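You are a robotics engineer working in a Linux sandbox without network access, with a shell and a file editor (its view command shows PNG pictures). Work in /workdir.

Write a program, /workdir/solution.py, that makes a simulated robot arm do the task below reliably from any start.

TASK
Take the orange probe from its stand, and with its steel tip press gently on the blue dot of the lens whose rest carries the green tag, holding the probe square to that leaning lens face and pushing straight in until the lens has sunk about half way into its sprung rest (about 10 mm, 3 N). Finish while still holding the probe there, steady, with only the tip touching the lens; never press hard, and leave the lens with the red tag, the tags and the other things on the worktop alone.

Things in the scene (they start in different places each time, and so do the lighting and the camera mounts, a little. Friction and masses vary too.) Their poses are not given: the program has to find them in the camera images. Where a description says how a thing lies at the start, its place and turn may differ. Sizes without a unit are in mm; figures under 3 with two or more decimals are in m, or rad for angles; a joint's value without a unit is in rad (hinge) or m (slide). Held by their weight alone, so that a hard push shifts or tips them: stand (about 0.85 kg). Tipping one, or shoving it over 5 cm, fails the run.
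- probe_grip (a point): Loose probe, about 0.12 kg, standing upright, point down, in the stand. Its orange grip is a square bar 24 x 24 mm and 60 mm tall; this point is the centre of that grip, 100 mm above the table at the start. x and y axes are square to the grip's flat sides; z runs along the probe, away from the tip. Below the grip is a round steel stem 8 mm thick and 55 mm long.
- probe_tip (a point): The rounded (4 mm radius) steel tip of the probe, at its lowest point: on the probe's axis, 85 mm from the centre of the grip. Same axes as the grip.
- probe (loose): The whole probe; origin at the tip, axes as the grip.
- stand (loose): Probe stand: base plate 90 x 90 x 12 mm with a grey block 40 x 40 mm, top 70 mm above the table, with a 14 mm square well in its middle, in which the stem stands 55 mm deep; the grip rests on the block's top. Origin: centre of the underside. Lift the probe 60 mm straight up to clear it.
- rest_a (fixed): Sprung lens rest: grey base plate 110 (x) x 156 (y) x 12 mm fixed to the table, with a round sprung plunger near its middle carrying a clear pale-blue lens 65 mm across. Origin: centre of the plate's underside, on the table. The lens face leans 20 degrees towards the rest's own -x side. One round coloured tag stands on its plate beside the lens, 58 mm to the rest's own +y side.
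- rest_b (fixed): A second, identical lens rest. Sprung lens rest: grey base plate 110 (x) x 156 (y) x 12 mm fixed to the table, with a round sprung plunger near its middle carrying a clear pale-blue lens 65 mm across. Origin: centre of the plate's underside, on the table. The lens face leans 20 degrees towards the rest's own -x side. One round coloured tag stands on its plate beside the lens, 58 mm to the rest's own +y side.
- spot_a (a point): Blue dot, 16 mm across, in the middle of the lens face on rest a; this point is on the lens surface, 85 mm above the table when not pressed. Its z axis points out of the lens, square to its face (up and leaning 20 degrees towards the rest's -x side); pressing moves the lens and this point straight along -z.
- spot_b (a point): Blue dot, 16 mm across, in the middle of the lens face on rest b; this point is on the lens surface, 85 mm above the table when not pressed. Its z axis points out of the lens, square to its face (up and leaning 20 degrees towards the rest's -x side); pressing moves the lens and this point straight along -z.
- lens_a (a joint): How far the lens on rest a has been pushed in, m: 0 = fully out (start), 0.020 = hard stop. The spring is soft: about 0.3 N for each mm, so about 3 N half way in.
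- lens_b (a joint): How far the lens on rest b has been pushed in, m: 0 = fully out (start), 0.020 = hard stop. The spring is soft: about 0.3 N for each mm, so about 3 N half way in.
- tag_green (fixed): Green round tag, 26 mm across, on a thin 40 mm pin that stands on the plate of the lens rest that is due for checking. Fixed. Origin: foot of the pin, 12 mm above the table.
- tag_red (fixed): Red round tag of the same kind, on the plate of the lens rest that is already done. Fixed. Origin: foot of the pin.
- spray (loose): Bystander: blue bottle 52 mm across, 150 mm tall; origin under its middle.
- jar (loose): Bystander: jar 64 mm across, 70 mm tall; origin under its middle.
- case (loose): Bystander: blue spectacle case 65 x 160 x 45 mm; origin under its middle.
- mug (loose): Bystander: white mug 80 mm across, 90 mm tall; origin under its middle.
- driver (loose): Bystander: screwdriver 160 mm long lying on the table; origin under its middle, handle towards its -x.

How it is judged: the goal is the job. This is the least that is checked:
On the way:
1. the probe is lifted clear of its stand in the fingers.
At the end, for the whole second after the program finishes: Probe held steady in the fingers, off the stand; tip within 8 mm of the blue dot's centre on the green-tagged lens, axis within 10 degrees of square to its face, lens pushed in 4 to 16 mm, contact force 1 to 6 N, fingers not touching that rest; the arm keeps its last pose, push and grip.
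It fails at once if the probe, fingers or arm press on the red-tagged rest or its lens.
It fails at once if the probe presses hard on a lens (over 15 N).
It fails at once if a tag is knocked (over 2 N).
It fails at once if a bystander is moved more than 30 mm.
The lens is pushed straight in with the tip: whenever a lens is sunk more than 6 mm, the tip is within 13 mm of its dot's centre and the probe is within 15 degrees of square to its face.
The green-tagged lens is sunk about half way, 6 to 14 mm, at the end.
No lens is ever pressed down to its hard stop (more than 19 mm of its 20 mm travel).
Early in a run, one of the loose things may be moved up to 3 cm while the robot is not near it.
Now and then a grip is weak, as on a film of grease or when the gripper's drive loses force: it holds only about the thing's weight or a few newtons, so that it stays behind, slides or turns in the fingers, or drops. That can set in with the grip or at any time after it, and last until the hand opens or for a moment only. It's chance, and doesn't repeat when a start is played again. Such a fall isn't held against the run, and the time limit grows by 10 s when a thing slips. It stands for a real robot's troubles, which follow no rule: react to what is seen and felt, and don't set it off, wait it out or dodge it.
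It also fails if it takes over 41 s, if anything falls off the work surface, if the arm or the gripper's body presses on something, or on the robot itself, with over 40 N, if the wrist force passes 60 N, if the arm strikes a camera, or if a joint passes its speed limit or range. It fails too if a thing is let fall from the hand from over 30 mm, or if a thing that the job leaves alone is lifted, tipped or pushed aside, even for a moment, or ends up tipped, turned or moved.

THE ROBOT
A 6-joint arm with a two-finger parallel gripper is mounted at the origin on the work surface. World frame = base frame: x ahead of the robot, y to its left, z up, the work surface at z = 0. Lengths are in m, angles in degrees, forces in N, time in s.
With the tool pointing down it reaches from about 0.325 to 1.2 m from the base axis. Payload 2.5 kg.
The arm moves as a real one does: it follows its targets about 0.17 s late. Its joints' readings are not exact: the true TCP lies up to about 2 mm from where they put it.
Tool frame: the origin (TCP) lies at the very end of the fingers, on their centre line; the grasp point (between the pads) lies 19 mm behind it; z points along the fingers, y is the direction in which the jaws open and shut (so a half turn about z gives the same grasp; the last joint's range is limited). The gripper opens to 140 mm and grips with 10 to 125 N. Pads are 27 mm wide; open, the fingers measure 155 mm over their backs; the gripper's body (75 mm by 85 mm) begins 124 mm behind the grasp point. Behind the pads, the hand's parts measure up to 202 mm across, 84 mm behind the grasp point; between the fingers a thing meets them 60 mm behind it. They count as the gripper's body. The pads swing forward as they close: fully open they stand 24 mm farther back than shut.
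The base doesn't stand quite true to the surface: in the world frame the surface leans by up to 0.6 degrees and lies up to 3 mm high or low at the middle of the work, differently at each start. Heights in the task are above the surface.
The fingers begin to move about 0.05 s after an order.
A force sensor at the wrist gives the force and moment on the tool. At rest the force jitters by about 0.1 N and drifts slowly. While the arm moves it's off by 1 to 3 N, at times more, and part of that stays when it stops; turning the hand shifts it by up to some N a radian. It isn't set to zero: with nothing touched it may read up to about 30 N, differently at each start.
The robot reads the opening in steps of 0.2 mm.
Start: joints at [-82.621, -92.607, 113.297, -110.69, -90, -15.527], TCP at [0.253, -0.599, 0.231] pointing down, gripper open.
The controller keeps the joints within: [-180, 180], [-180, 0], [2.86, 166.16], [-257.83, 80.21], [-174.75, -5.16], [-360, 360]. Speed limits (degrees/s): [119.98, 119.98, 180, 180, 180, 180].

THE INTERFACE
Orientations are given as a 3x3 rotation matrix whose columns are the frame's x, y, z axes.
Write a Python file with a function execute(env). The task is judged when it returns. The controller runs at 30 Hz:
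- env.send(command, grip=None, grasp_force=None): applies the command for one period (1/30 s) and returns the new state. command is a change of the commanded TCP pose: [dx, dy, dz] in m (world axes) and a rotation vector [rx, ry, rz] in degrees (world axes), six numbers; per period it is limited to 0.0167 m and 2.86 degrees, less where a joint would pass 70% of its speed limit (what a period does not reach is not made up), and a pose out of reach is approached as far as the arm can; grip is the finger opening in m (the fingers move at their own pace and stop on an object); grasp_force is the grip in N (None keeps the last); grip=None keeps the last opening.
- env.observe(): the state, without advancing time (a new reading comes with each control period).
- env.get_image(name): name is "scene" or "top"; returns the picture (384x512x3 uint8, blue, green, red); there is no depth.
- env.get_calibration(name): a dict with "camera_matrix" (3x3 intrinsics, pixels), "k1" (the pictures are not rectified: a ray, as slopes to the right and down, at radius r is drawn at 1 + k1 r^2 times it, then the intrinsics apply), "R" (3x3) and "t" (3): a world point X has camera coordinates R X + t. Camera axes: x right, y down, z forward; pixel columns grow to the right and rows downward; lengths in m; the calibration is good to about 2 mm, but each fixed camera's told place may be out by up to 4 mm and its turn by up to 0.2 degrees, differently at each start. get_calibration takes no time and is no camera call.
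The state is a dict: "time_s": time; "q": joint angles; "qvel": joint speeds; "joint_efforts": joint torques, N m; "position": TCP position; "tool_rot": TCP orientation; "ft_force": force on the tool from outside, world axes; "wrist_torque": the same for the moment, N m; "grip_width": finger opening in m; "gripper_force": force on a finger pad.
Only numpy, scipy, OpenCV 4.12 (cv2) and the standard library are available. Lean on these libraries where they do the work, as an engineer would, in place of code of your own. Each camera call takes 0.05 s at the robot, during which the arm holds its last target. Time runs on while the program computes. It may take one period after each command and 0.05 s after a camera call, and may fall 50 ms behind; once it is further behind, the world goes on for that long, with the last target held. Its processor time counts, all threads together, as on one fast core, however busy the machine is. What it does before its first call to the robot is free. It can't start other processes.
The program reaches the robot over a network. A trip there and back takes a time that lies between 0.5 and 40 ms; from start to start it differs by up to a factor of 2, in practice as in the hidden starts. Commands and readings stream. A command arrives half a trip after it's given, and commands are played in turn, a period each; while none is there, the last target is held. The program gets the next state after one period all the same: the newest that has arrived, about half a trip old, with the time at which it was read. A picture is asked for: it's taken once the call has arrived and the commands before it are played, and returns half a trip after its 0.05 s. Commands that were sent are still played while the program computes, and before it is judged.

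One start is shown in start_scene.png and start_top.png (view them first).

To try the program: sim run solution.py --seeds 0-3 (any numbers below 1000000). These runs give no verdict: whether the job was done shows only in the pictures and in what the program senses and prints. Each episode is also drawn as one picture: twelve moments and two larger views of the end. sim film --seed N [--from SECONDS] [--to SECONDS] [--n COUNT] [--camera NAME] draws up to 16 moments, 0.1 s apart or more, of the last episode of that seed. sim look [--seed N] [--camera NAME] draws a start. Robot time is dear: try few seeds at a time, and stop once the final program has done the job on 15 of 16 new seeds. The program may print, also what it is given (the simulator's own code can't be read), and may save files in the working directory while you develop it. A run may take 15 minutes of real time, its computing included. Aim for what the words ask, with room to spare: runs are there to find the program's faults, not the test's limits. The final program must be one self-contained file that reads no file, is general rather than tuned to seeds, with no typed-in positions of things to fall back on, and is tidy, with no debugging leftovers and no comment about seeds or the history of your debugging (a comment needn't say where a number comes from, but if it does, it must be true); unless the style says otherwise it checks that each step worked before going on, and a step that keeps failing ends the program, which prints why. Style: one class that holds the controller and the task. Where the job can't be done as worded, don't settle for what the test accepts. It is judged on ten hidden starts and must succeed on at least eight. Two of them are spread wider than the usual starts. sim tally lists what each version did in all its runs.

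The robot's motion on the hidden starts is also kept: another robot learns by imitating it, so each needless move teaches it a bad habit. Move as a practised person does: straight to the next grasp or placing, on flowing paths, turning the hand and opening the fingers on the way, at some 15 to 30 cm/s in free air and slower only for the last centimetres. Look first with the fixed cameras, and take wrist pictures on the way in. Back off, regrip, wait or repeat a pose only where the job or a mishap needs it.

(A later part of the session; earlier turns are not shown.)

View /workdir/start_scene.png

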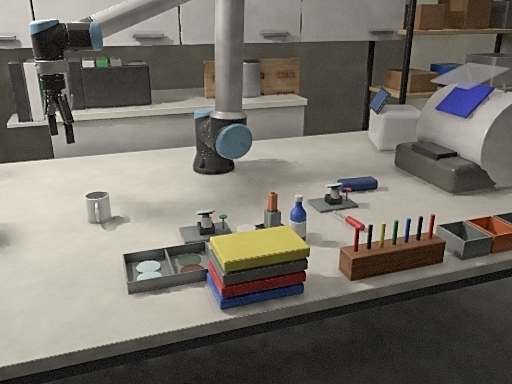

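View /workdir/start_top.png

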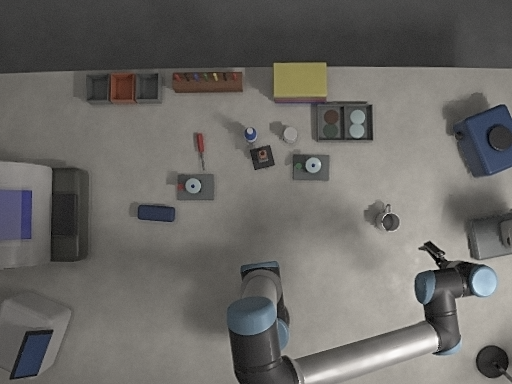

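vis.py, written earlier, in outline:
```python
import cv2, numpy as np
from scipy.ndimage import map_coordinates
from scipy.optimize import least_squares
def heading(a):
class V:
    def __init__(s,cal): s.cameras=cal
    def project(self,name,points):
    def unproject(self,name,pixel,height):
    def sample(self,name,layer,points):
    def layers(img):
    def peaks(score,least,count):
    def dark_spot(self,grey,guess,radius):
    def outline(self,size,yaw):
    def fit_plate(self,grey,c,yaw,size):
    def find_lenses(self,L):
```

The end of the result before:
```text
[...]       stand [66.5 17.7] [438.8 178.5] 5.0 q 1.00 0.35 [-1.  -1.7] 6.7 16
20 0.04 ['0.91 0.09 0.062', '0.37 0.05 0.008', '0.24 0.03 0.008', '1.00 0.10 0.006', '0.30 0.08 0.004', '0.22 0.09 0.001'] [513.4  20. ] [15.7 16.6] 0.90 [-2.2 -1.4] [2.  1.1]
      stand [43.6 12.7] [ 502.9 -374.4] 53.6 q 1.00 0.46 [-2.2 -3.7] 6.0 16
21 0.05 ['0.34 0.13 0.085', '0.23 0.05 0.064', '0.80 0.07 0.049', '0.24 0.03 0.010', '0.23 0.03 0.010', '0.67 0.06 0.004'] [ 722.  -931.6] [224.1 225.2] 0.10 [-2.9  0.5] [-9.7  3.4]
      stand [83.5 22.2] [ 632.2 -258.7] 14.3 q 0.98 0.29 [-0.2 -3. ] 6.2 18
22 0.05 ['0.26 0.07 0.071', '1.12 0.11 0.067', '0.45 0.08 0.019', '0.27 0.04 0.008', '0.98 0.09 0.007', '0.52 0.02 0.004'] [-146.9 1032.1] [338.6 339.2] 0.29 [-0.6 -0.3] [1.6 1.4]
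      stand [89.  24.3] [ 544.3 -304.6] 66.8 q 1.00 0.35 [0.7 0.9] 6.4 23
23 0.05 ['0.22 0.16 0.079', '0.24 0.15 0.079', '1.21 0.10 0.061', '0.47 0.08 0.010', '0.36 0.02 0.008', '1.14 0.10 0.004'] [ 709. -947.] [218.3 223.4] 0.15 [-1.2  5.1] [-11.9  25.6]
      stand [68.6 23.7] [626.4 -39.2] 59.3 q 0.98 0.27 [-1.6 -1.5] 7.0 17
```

```bash
cd /workdir; cat > rec.py <<'E'

import pickle as _pk
class _Rec:
    def __init__(s,env): s.e=env; s.log=[]; s.pics=[]; s.cal={n:env.get_calibration(n) for n in('top','scene')}
    def send(s,c,grip=None,grasp_force=None):
        st=s.e.send(c,grip=grip,grasp_force=grasp_force); s.log.append(dict(st,cmd=np.array(c),grip=grip)); return st
    def observe(s): return s.e.observe()
    def get_calibration(s,n): return s.e.get_calibration(n)
    def get_image(s,n):
        im=s.e.get_image(n); s.pics.append((n,im,s.e.observe(),len(s.log))); return im
_ex=execute
def execute(env):
    r=_Rec(env)
    try: _ex(r)
    finally:
        f='/workdir/data/%s_%.5f.pkl'%(_TAG,r.cal['top']['t'][0]); print(f)
        _pk.dump(dict(log=r.log,pics=r.pics,cal=r.cal),open(f,'wb'))
E
cat > explore_body.py <<'E'
from scipy.spatial.transform import Rotation as Rot
def execute(env):
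    st=env.observe(); v=V({n:env.get_calibration(n) for n in('top','scene')})
    S=dict(p=st['position'].copy(),r=Rot.from_matrix(st['tool_rot']))
    def go(p,r,T,grip=None):
        p0,r0=S['p'],S['r'];rv=(r*r0.inv()).as_rotvec();n=int(T*30)
        for i in range(1,n+1):
            u=i/n;u=u**3*(10-15*u+6*u*u)
            pn=p0+(p-p0)*u;rn=Rot.from_rotvec(rv*u)*r0
            env.send(np.r_[pn-S['p'],(rn*S['r'].inv()).as_rotvec(degrees=True)],grip=grip);S['p'],S['r']=pn,rn
    def wait(n,**k):
        for _ in range(n): env.send(np.zeros(6),**k)
    L=v.layers(env.get_image('top'));env.get_image('scene')
    l=max(v.find_lenses(L),key=lambda l:l['score']*l['q']**2*l['green']);s=v.find_stand(L);print(l,s)
    yaw=(s['yaw']+np.pi/4+.15)%(np.pi/2)-np.pi/4-.15
    y=-heading(yaw);R=Rot.from_matrix(np.column_stack([np.cross(y,-UP),y,-UP]))
    c=s['cap'][0]*[1,1,0]
    go(c+.19*UP,R,3.5,.06);env.get_image('scene');env.get_image('top')
    go(c+.088*UP,R,1.);wait(12);env.get_image('scene')
    for w in np.arange(.06,.015,-.001): wait(1,grip=w,grasp_force=40)
    wait(8,grip=0.);env.get_image('scene')
    go(c+.24*UP,R,1.2);wait(8);env.get_image('scene')
    T=Rot.from_rotvec(-np.radians(20)*heading(l['yaw']+np.pi/2));n=T.apply(UP)
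    go(l['dot']+n*(.073+.07),T*R,2.);go(l['dot']+n*(.073+.03),T*R,.7);wait(20);env.get_image('scene');env.get_image('top')
    for i in range(60): env.send(np.r_[-n*.04/60,0,0,0])
    wait(25);env.get_image('scene');env.get_image('top')
E
(sed '/^if __name__/,$d' vis.py; cat explore_body.py; echo "_TAG='e'"; cat rec.py) > explore.py; sim run explore.py --seeds 0-2
```

```text
seed 0: ran (16.51 s)
  peaks (forces smoothed over 0.04 s; joint_speed as a share of its limit): {'wrist_N': 2.71, 'joint_speed': 0.56}
  printed:
    {'score': np.float32(1.1660757), 'blue': np.float32(0.10475023), 'dot': array([ 0.66303445, -0.1514991 ,  0.085     ]), 'r': np.float64(0.0068136254726641685), 'green': np.float32(0.06514458), 'yaw0': np.float64(0.12629664956391107), 'yaw': np.float64(0.1310021430402493), 'q': np.float64(0.16666666666666666), 'off': [np.float64(0.00032851395858943846), np.float64(-0.0006197006683914521)], 'rim': array([0.00134976, 0.00166827, 0.        ])} {'s': [np.float32(0.8420155), np.float32(0.12569892)], 'c': array([0.49937099, 0.26535685, 0.012     ]), 'yaw': np.float64(0.8258531430020523), 'q': np.float64(1.0), 'q2': np.float64(0.3125), 'cap': (array([0.49902698, 0.26538697, 0.131     ]), np.float64(0.006730651612040294), np.float64(0.0005681269373199868)), 'n': 12}
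    /workdir/data/e_0.03089.pkl
seed 1: ran (16.64 s)
  peaks (forces smoothed over 0.04 s; joint_speed as a share of its limit): {'wrist_N': 5.66, 'joint_speed': 0.66}
  printed:
    {'score': np.float32(1.0291376), 'blue': np.float32(0.08877538), 'dot': array([ 0.58814228, -0.09816622,  0.085     ]), 'r': np.float64(0.006970562449978312), 'green': np.float32(0.06776067), 'yaw0': np.float64(-0.04951469493227045), 'yaw': np.float64(-0.0486094279670291), 'q': np.float64(0.7291666666666666), 'off': [np.float64(0.00040190325585570295), np.float64(-0.0003551707730829715)], 'rim': array([0.00135915, 0.00050871, 0.        ])} {'s': [np.float32(0.81547767), np.float32(0.13240993)], 'c': array([0.45844989, 0.36622305, 0.012     ]), 'yaw': np.float64(0.3697872413290598), 'q': np.float64(1.0), 'q2': np.float64(0.1875), 'cap': (array([0.45949975, 0.36646973, 0.131     ]), np.float64(0.006292643459407158), np.float64(0.00039951496822459236)), 'n': 12}
    /workdir/data/e_0.05272.pkl
seed 2: ran (16.57 s)
  peaks (forces smoothed over 0.04 s; joint_speed as a share of its limit): {'wrist_N': 5.52, 'joint_speed': 0.38}
  printed:
    {'score': np.float32(1.068574), 'blue': np.float32(0.09563696), 'dot': array([0.63958005, 0.25880168, 0.085     ]), 'r': np.float64(0.0066219080531249135), 'green': np.float32(0.058444194), 'yaw0': np.float64(-0.2432600010567627), 'yaw': np.float64(-0.24559694519168931), 'q': np.float64(0.4791666666666667), 'off': [np.float64(0.00025932148278498887), np.float64(0.0009689497195549205)], 'rim': array([ 0.00159294, -0.00079086,  0.        ])} {'s': [np.float32(1.0923147), np.float32(0.17522371)], 'c': array([ 0.49773084, -0.05629508,  0.012     ]), 'yaw': np.float64(0.7613302272413144), 'q': np.float64(1.0), 'q2': np.float64(0.25), 'cap': (array([ 0.49774069, -0.05744915,  0.131     ]), np.float64(0.006420269823048714), np.float64(0.00032966941833177546)), 'n': 23}
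    /workdir/data/e_0.01879.pkl
seed 0 drawn, picture: /workdir/pics/film_5_0.png
seed 1 drawn, picture: /workdir/pics/film_5_1.png
seed 2 drawn, picture: /workdir/pics/film_5_2.png
3 run
```

View /workdir/pics/film_5_1.png

```bash
cd /workdir; python3 -c "import matplotlib" ; cat > /tmp/p.py <<'E'
import pickle,numpy as np,cv2,sys
np.set_printoptions(precision=2,suppress=True,linewidth=200)
def plot(t,Y,lo,hi,W=1700,H=220,name=''):
    im=np.full((H,W,3),255,np.uint8)
    X=lambda t_:(t_-t[0])/(t[-1]-t[0])*(W-1);F=lambda y:(hi-y)/(hi-lo)*(H-1)
    st=10**np.floor(np.log10((hi-lo)/2.5))
    for g in np.arange(np.ceil(lo/st),hi/st):cv2.line(im,(0,int(F(g*st))),(W,int(F(g*st))),(150,)*3 if g==0 else (225,)*3)
    for g in range(int(t[0])+1,int(t[-1])+1):cv2.line(im,(int(X(g)),0),(int(X(g)),H),(225,)*3);cv2.putText(im,str(g),(int(X(g)),H-4),0,.4,(0,0,0))
    for y,c in zip(Y.T,[(0,0,220),(0,160,0),(220,0,0),(0,0,0)]):cv2.polylines(im,[np.c_[X(t),F(y)].astype(np.int32)],False,c,1,cv2.LINE_AA)
    cv2.putText(im,name+' grid %g'%st,(5,14),0,.5,(0,0,0));return im
if __name__=='__main__':
  rows=[];ims=[]
  for f in('0.03089','0.05272','0.01879'):
    d=pickle.load(open(f'data/e_{f}.pkl','rb'));g=lambda k:np.array([l[k] for l in d['log']]);t=g('time_s')
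    rows+=[plot(t,np.c_[g('ft_force')-g('ft_force')[0],g('grip_width')*30],-6,6,H=300,name='F'),plot(t,g('wrist_torque')-g('wrist_torque')[0],-.6,.6,name='T')]
    import sys;sys.path.insert(0,'.');from vis import V
    v=V(d['cal']);r=[]
    for n,im,s,i in d['pics'][2:]:
        u,w=v.project(n,s['position']+s['tool_rot'][:,2]*.04).astype(int);r.append(cv2.resize(im[w-35:w+35,u-22:u+22],None,fx=4.6,fy=4.6,interpolation=cv2.INTER_CUBIC))
    ims.append(np.hstack(r))
    i0=d['pics'][4][3]
    for i in range(i0+14,i0+50):print(i,'%.1f %.1f %.1f'%(d['log'][i]['grip']*1e3,g('grip_width')[i]*1e3,g('gripper_force')[i]),(g('ft_force')[i]-g('ft_force')[i0])@g('tool_rot')[i],10*(g('wrist_torque')[i]-g('wrist_torque')[i0])@g('tool_rot')[i])
  cv2.imwrite('/tmp/a.png',np.vstack(rows));cv2.imwrite('/tmp/b.png',np.vstack(ims))
E
python3 /tmp/p.py
```

View /tmp/a.png

View /tmp/b.png

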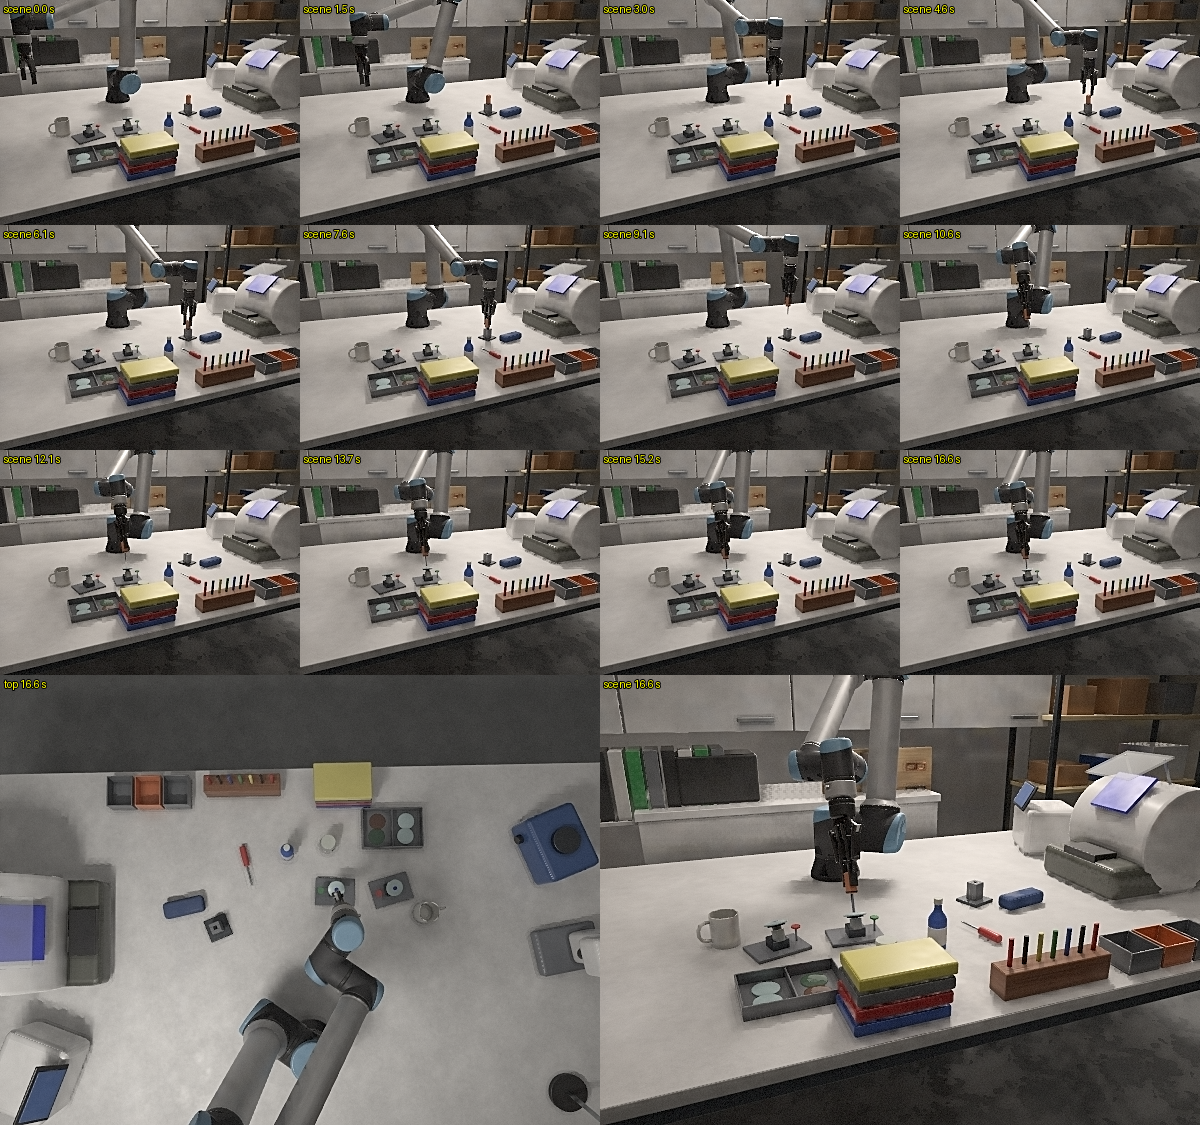

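```text
161 46.0 48.1 0.0 [ 0.1  -0.07 -0.1 ] [ 0.01  0.   -0.01]
162 45.0 47.2 0.0 [0.06 0.01 0.01] [-0.05 -0.05  0.04]
163 44.0 46.3 0.0 [-0.03  0.05 -0.03] [ 0.05 -0.06 -0.07]
164 43.0 45.1 0.0 [ 0.12  0.09 -0.02] [-0.07 -0.03  0.08]
165 42.0 44.2 0.0 [-0.03  0.01 -0.03] [ 0.01 -0.08 -0.01]
166 41.0 43.3 0.0 [0.04 0.14 0.11] [-0.04  0.07  0.04]
167 40.0 42.1 0.0 [-0.06  0.11  0.09] [0.06 0.01 0.  ]
168 39.0 41.2 0.0 [ 0.    0.03 -0.05] [-0.08 -0.04 -0.11]
169 38.0 40.3 0.0 [ 0.03  0.03 -0.03] [-0.09 -0.08 -0.07]
170 37.0 39.2 0.0 [ 0.07 -0.03 -0.02] [-0.08 -0.03  0.02]
171 36.0 38.2 0.0 [ 0.07  0.03 -0.03] [-0.03  0.04 -0.01]
172 35.0 37.1 0.0 [ 0.02  0.02 -0.01] [-0.07  0.05 -0.01]
173 34.0 36.2 0.0 [0.07 0.04 0.11] [-0.   -0.06  0.  ]
174 33.0 35.3 0.0 [0.08 0.05 0.09] [-0.01 -0.01 -0.02]
175 32.0 34.1 0.0 [0.02 0.06 0.01] [-0.07  0.01  0.07]
176 31.0 33.2 0.0 [ 0.13 -0.01  0.02] [-0.08 -0.13 -0.09]
177 30.0 32.3 0.0 [ 0.13 -0.04 -0.04] [-0.04 -0.04  0.  ]
178 29.0 31.1 0.0 [0.05 0.02 0.04] [ 0.09 -0.07  0.09]
179 28.0 30.2 0.0 [ 0.11 -0.02 -0.04] [-0.1   0.04  0.07]
180 27.0 29.1 0.0 [0.09 0.05 0.12] [-0.16 -0.02  0.08]
181 26.0 28.2 0.0 [0.07 0.01 0.03] [-0.02 -0.08  0.01]
182 25.0 27.3 0.0 [-0.01  0.02  0.01] [0.   0.01 0.07]
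183 24.0 26.1 0.2 [ 0.11  0.48 -0.09] [-1.6 -0.2  0. ]
184 23.0 25.2 0.1 [ 0.23 -0.14  0.09] [-0.21 -0.02  0.04]
185 22.0 24.3 0.4 [-0.01  0.5  -0.11] [-1.76 -0.01  0.09]
186 21.0 23.6 15.6 [ 0.3   0.33 -1.65] [-1.26  1.16  0.04]
187 20.0 23.4 32.2 [ 0.06  0.21 -2.06] [-1.46  1.25 -0.03]
188 19.0 23.1 38.9 [ 0.4   0.47 -2.13] [-1.83  1.78 -0.07]
189 18.0 23.1 38.9 [ 0.35  0.35 -2.39] [-1.83  1.56 -0.01]
190 17.0 23.1 38.9 [ 0.37  0.46 -2.39] [-1.84  1.59 -0.03]
191 16.0 23.1 38.9 [ 0.35  0.46 -2.32] [-1.82  1.56  0.12]
192 0.0 23.1 39.1 [ 0.09  0.56 -2.25] [-2.29  0.7   0.1 ]
193 0.0 23.1 39.1 [ 0.25  0.68 -2.21] [-2.35  0.8   0.11]
194 0.0 23.6 15.8 [-0.15  0.26 -0.31] [-1.1  -0.52  0.02]
195 0.0 23.8 8.7 [-0.19  0.4  -0.66] [-0.95 -0.55 -0.04]
196 0.0 23.8 7.4 [-0.11  0.33 -0.69] [-1.02 -0.42 -0.01]
161 46.0 48.5 0.0 [0.04 0.05 0.07] [ 0.08 -0.   -0.09]
162 45.0 47.6 0.0 [ 0.01 -0.11  0.05] [-0.1   0.07 -0.03]
163 44.0 46.7 0.0 [0.   0.03 0.03] [-0.17 -0.02 -0.04]
164 43.0 45.6 0.0 [0.08 0.05 0.11] [-0.    0.02  0.01]
165 42.0 44.7 0.0 [-0.09  0.11  0.07] [-0.01  0.02 -0.01]
166 41.0 43.5 0.0 [0.05 0.21 0.07] [ 0.   -0.01 -0.09]
167 40.0 42.6 0.0 [0.06 0.13 0.03] [-0.01  0.06 -0.06]
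168 39.0 41.7 0.0 [-0.01  0.06  0.12] [-0.02  0.03  0.01]
169 38.0 40.5 0.0 [-0.04  0.09 -0.06] [ 0.06  0.03 -0.02]
170 37.0 39.6 0.0 [-0.   -0.03  0.06] [-0.1   0.07 -0.04]
171 36.0 38.7 0.0 [0.08 0.12 0.11] [-0.03  0.02 -0.03]
172 35.0 37.6 0.0 [-0.12 -0.66 -0.49] [ 1.29  0.09 -0.06]
173 34.0 36.6 0.3 [-0.18 -1.91 -0.78] [ 4.2  -0.02 -0.1 ]
174 33.0 35.7 0.4 [-0.06 -1.07 -0.89] [3.82 0.06 0.06]
175 32.0 34.6 0.4 [ 0.04 -2.03 -0.57] [ 5.06 -0.02  0.01]
176 31.0 33.7 0.4 [-0.18 -0.92 -0.62] [ 3.6  -0.06  0.03]
177 30.0 32.7 0.4 [-0.07 -1.83 -0.55] [ 4.98  0.09 -0.  ]
178 29.0 31.6 0.4 [-0.1  -1.   -0.87] [ 3.63  0.1  -0.11]
179 28.0 30.7 0.8 [-0.18 -2.07 -1.43] [ 6.54 -0.   -0.05]
180 27.0 29.8 2.0 [-0.09 -3.94 -2.2 ] [14.89 -0.22 -0.17]
181 26.0 28.6 2.4 [ 0.05 -4.63 -2.42] [17.6  -0.21 -0.2 ]
182 25.0 27.7 2.4 [-0.15 -4.56 -2.56] [17.85 -0.15 -0.08]
183 24.0 26.6 2.4 [-0.23 -4.5  -2.59] [17.38 -0.17 -0.03]
184 23.0 25.6 2.4 [-0.14 -4.64 -2.62] [17.74 -0.06 -0.06]
185 22.0 24.7 2.5 [-0.02 -4.89 -2.96] [18.37 -0.02 -0.09]
186 21.0 23.8 7.8 [ 0.11 -3.29 -5.05] [ 9.93  0.2  -0.03]
187 20.0 23.4 25.5 [ 0.31 -0.52 -7.54] [ 2.25  0.27 -0.08]
188 19.0 22.9 39.1 [ 0.26 -0.22 -7.28] [-0.05  0.32 -0.01]
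189 18.0 22.9 38.8 [ 0.21 -0.29 -5.36] [ 0.47  0.4  -0.08]
190 17.0 22.9 38.8 [ 0.12 -0.33 -5.17] [ 0.88  0.37 -0.01]
191 16.0 22.9 38.8 [ 0.2  -0.34 -5.24] [1.04 0.47 0.  ]
192 0.0 22.9 38.8 [ 0.15 -0.4  -5.22] [ 0.89  0.43 -0.03]
193 0.0 22.9 38.8 [ 0.14 -0.36 -5.23] [1.07 0.45 0.01]
194 0.0 22.9 38.8 [ 0.08 -0.39 -5.21] [ 1.02  0.4  -0.05]
195 0.0 22.9 38.8 [ 0.18 -0.43 -5.33] [1.06 0.4  0.02]
196 0.0 22.9 38.8 [ 0.12 -0.39 -5.23] [ 1.11  0.49 -0.02]
161 46.0 48.3 0.0 [-0.05 -0.   -0.07] [ 0.07 -0.04 -0.14]
162 45.0 47.4 0.0 [-0.08  0.01 -0.05] [-0.01  0.14 -0.05]
163 44.0 46.3 0.0 [-0.07  0.05 -0.04] [ 0.11  0.18 -0.08]
164 43.0 45.3 0.0 [-0.15 -0.01 -0.03] [ 0.06  0.09 -0.05]
165 42.0 44.4 0.0 [-0.07  0.11 -0.04] [ 0.17  0.14 -0.16]
166 41.0 43.3 0.0 [-0.04 -0.04 -0.02] [ 0.12  0.04 -0.01]
167 40.0 42.4 0.0 [-0.01 -0.01 -0.08] [ 0.18  0.02 -0.07]
168 39.0 41.4 0.0 [-0.16 -0.08  0.01] [ 0.2  -0.02 -0.08]
169 38.0 40.3 0.0 [-0.04 -0.09 -0.1 ] [ 0.1  -0.   -0.19]
170 37.0 39.4 0.0 [-0.03 -0.01 -0.03] [-0.   -0.03 -0.  ]
171 36.0 38.2 0.0 [-0.01  0.03 -0.02] [ 0.14 -0.   -0.11]
172 35.0 37.3 0.0 [-0.04 -0.01 -0.11] [ 0.08 -0.1  -0.13]
173 34.0 36.4 0.0 [-0.04 -0.04 -0.04] [ 0.05 -0.01 -0.09]
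174 33.0 35.3 0.0 [-0.01  0.02 -0.04] [-0.09  0.12 -0.1 ]
175 32.0 34.4 0.0 [-0.07  0.02 -0.02] [ 0.03 -0.05 -0.07]
176 31.0 33.4 0.0 [-0.04  0.12  0.02] [-0.03 -0.02 -0.16]
177 30.0 32.3 0.0 [-0.02 -0.01 -0.05] [-0.   -0.01 -0.07]
178 29.0 31.4 0.4 [-0.25  1.02 -0.64] [-3.36 -0.75 -0.05]
179 28.0 30.5 0.0 [-0.16 -0.06 -0.02] [ 0.05 -0.3  -0.04]
180 27.0 29.3 0.0 [-0.25  0.13 -0.18] [ 0.05 -0.28 -0.1 ]
181 26.0 28.4 0.0 [-0.21  0.18 -0.06] [-0.18 -0.22 -0.06]
182 25.0 27.3 0.0 [-0.09  0.35  0.05] [-0.4  -0.13 -0.23]
183 24.0 26.3 0.0 [-0.15  0.22  0.08] [-0.43 -0.02 -0.08]
184 23.0 25.4 0.0 [-0.04  0.09  0.24] [-0.23 -0.1  -0.17]
185 22.0 24.5 1.9 [-0.06  3.69 -3.75] [-13.67   0.18   0.16]
186 21.0 23.6 12.2 [ 0.57  3.23 -5.61] [-12.71   2.08   0.09]
187 20.0 23.1 28.3 [ 0.79  3.28 -4.63] [-12.9    3.52   0.21]
188 19.0 22.9 38.9 [ 0.29  2.57 -3.45] [-11.03   2.58   0.13]
189 18.0 22.9 39.1 [ 0.3   2.33 -3.95] [-8.73  1.71  0.04]
190 17.0 22.9 39.1 [ 0.32  2.43 -4.07] [-8.76  1.69  0.02]
191 16.0 22.9 39.1 [ 0.37  2.22 -4.04] [-8.76  1.75  0.11]
192 0.0 22.9 39.1 [ 0.28  2.4  -4.02] [-8.7   1.72  0.11]
193 0.0 22.9 39.1 [ 0.41  2.32 -4.06] [-8.86  1.72  0.03]
194 0.0 22.9 39.1 [ 0.32  2.32 -4.01] [-8.88  1.78 -0.  ]
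195 0.0 22.9 39.1 [ 0.28  2.37 -4.03] [-8.89  1.7   0.12]
196 0.0 22.9 39.1 [ 0.37  2.33 -4.04] [-8.84  1.71  0.09]
Traceback (most recent call last):
  File "<string>", line 1, in <module>
    import matplotlib
ModuleNotFoundError: No module named 'matplotlib'
```

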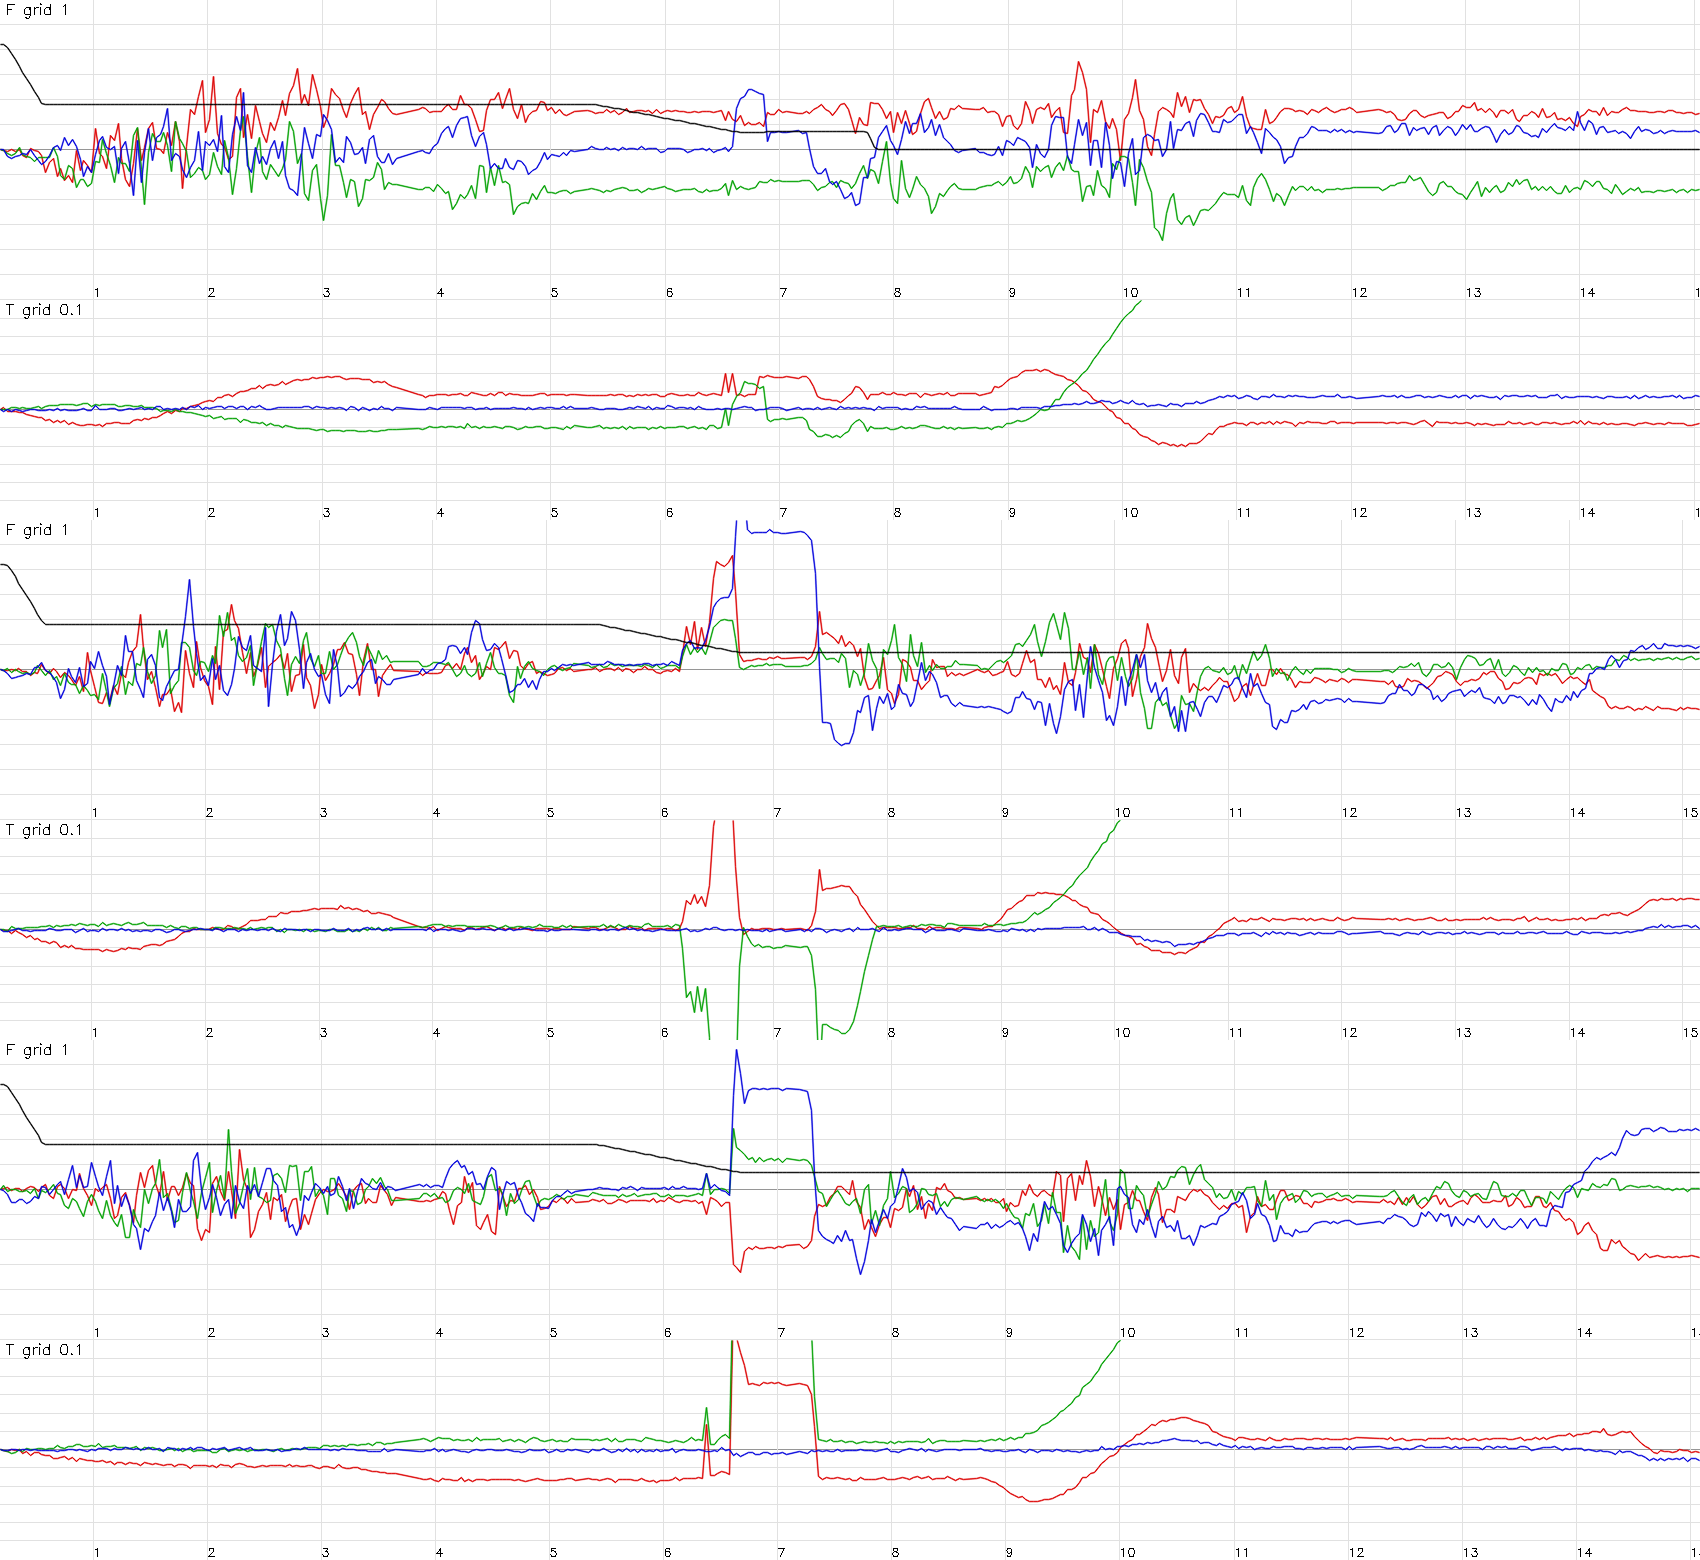

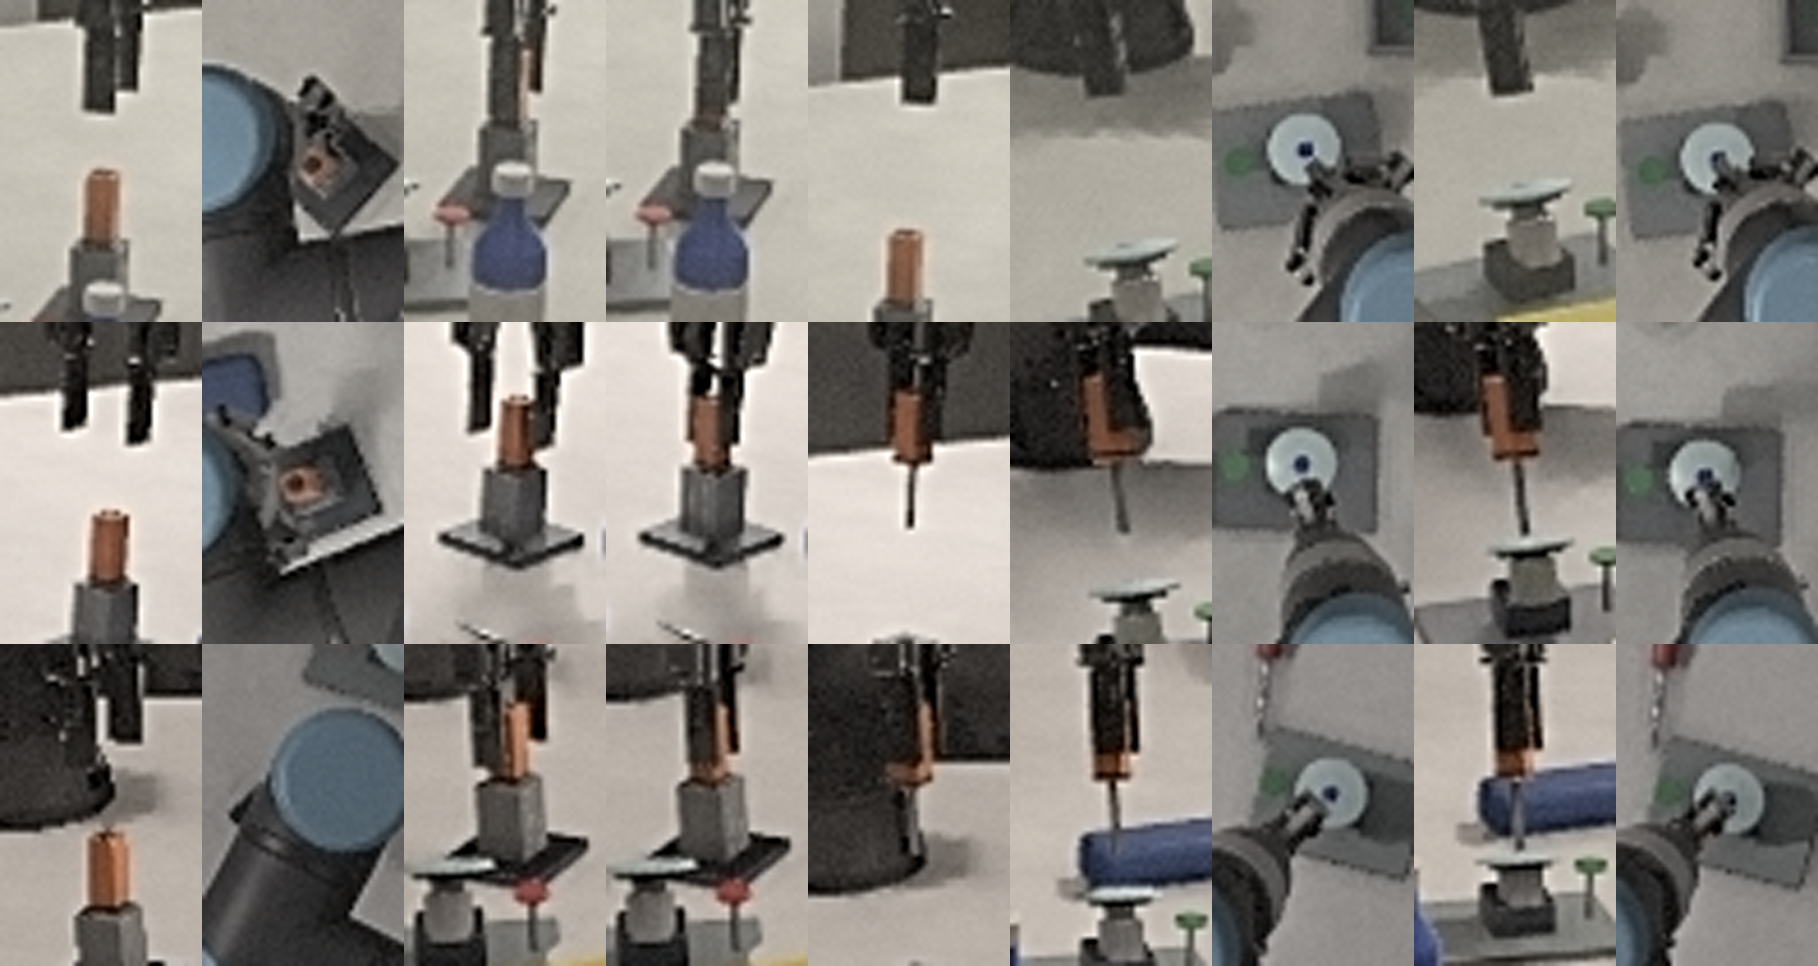

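```bash
cd /workdir; cat > /tmp/q.py <<'E'
import pickle,numpy as np
np.set_printoptions(precision=2,suppress=True,linewidth=200)
for f in('0.03089','0.05272','0.01879'):
    d=pickle.load(open(f'data/e_{f}.pkl','rb'));g=lambda k:np.array([l[k] for l in d['log']]);t=g('time_s')
    cmd=g('position')[0]+np.cumsum(g('cmd')[:,:3],0);err=(g('position')-cmd)*1e3
    print('static',err[170],err[-1],'gf free',np.abs(g('gripper_force')[:165]).max())
    print('gf',g('gripper_force')[190:240:2]);print('gf range',g('gripper_force')[200:].min(),g('gripper_force')[200:].max(),g('grip_width')[200:].min(),g('grip_width')[200:].max())
    print('settle',err[130:147,2]); print('T',((g('wrist_torque')[120:150]-g('wrist_torque')[150:160].mean(0))@g('tool_rot')[150][:,0])*100)
    n=-g('tool_rot')[-1][:,2];s=-(g('position')-g('position')[-1])@n*1e3;F=(g('ft_force')-g('ft_force')[-92:-86].mean(0))@n
    print(np.c_[s,F][-52:-14].T, F[-8:].mean())
def fk(q):
    T=np.eye(4)
    for th,d,a,al in zip(np.radians(q),[.1807,0,0,.17415,.11985,.11655],[0,-.6127,-.57155,0,0,0],np.radians([90,0,0,90,-90,0])):
        c,s,ca,sa=np.cos(th),np.sin(th),np.cos(al),np.sin(al);T=T@np.array([[c,-s*ca,s*sa,a*c],[s,c*ca,-c*sa,a*s],[0,sa,ca,d],[0,0,0,1]])
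    return np.diag([-1,-1,1,1])@T
for i in(0,150,-1):print(g('tool_rot')[i].T@(g('position')[i]-fk(g('q')[i])[:3,3])*1e3,g('q')[i])
E
python3 /tmp/q.py; for s in $(seq 24 119); do p=$(sim look --seed $s --camera top | cut -d' ' -f2); mv $p looks/top_$s.png; done; ls looks | wc -l
```

```text
static [-0.02 -0.03 -0.02] [0.02 0.02 0.01] gf free 0.0
gf [38.93 39.13 15.83  7.42  7.01  6.97  6.96  6.86  6.76  6.47  5.89  5.07  5.28  6.82  6.78  0.    0.    0.    0.    0.    0.    0.    0.    0.    0.  ]
gf range 0.0 6.965324878692627 0.0 0.023816
settle [19.05 15.81 12.67  9.75  7.19  5.09  3.48  2.36  1.6   1.07  0.72  0.46  0.3   0.23  0.14  0.08  0.08]
T [-1.13 -0.19 -0.38 -0.15 -1.06 -0.52 -0.88 -0.66 -0.37 -1.14 -0.41  0.36  0.41 -0.61 -0.24 -0.03 -1.15 -1.25 -0.4   0.39 -0.5  -0.16  0.02  0.18 -0.35 -0.01 -1.04  0.17  0.02 -0.32]
[[-21.11 -20.43 -19.78 -19.11 -18.45 -17.77 -17.09 -16.43 -15.75 -15.13 -14.41 -13.78 -13.11 -12.41 -11.78 -11.1  -10.43  -9.78  -9.11  -8.47  -7.75  -7.08  -6.41  -5.77  -5.07  -4.42  -3.79  -3.1
   -2.46  -1.8   -1.29  -0.87  -0.6   -0.38  -0.27  -0.17  -0.13  -0.08]
 [  0.07  -0.08  -0.08   0.33   0.33   0.02  -0.03  -0.19  -0.12  -0.14   0.07   0.06   0.22   0.34   0.28   0.22   0.15   0.27   0.21   0.96   0.42   0.06   0.38   0.32  -0.14   0.21   0.15   0.01
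    0.02   0.04  -0.08  -0.01  -0.12  -0.26  -0.01   0.19  -0.01   0.08]] 0.022784399337403068
static [ -2.35 -11.1    0.49] [ -2.41 -11.08   0.46] gf free 0.0
gf [38.82 38.82 38.82 38.82 38.82 38.82 38.82 38.79 38.96 38.96 38.95 38.95 38.96 38.99 39.04 39.07 39.07 39.08 39.08 39.08 39.08 39.08 39.08 39.08 39.08]
gf range 38.790562748909 39.3615585565567 0.0229 0.0229
settle [21.84 18.37 14.96 11.77  8.89  6.52  4.71  3.35  2.4   1.8   1.34  1.04  0.86  0.74  0.64  0.58  0.56]
T [-0.32  0.07  0.42  0.19 -0.56 -0.22  0.89  0.99 -0.46  0.29  0.54 -0.13  0.07  0.56  0.07  0.36  0.05 -0.7  -0.06  0.17  0.22  0.73  0.44 -0.25  0.6  -0.61  1.09 -0.04  0.42  0.39]
[[-21.3  -20.65 -19.97 -19.3  -18.64 -17.98 -17.33 -16.63 -15.97 -15.3  -14.62 -13.97 -13.31 -12.62 -11.97 -11.31 -10.64  -9.97  -9.34  -8.64  -7.97  -7.33  -6.67  -6.    -5.34  -4.67  -4.02  -3.37
   -2.69  -2.04  -1.52  -1.07  -0.69  -0.49  -0.31  -0.22  -0.12  -0.1 ]
 [  0.04   0.28   0.19   0.15   0.17  -0.06  -0.25   0.    -0.13   0.1   -0.06  -0.33  -0.5   -0.02  -0.1   -0.06   0.18  -0.09   0.28   0.04   0.37   0.49   1.     1.13   1.35   1.46   1.38   1.89
    2.09   1.91   1.61   1.88   1.9    2.25   2.26   2.38   2.45   2.27]] 2.4284678126847634
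static [-0.01 -0.02  0.  ] [0.01 0.03 0.09] gf free 0.0
gf [39.08 39.08 39.08 39.08 39.08 39.08 39.08 38.88 38.95 38.95 38.95 38.95 38.95 38.95 38.95 38.95 38.95 38.96 38.96 38.96 38.96 38.96 38.96 38.96 38.96]
gf range 38.87642741203308 39.28726136684418 0.0229 0.0229
settle [20.17 16.84 13.55 10.52  7.78  5.53  3.85  2.66  1.78  1.17  0.79  0.53  0.32  0.25  0.15  0.1   0.09]
T [-0.93  0.24 -0.19  0.17 -0.06 -0.25 -0.66  0.62  0.16 -0.16  0.91 -0.21  0.47  1.72  0.24 -0.96 -0.92 -0.2   0.55  0.6   0.09  0.98  0.27  0.71  0.13 -1.    0.28 -0.54  0.01 -0.22]
[[-21.07 -20.38 -19.69 -19.07 -18.37 -17.73 -17.06 -16.41 -15.74 -15.06 -14.42 -13.72 -13.06 -12.37 -11.76 -11.09 -10.44  -9.78  -9.09  -8.46  -7.78  -7.14  -6.45  -5.82  -5.18  -4.49  -3.84  -3.21
   -2.54  -1.89  -1.33  -0.91  -0.63  -0.42  -0.28  -0.17  -0.14  -0.06]
 [ -0.36  -0.11  -0.14  -0.09   0.12   0.05  -0.18   0.06   0.05  -0.21  -0.06  -0.1    0.46   0.74   0.7    0.8    1.4    1.43   1.75   1.91   2.01   2.24   2.34   2.71   2.92   3.03   3.12   3.21
    3.21   3.11   3.38   3.78   4.12   4.04   4.02   4.11   4.26   4.26]] 4.2338590754850145
[ -0.4    0.04 243.07] [ -82.62  -92.61  113.3  -110.69  -90.    -15.53]
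[  0.26   0.28 242.95] [ -26.9  -100.57  136.51 -125.94  -90.    109.47]
[  0.15  -0.27 242.88] [  13.02  -91.35  128.88 -145.49  -98.96  147.98]
144
```

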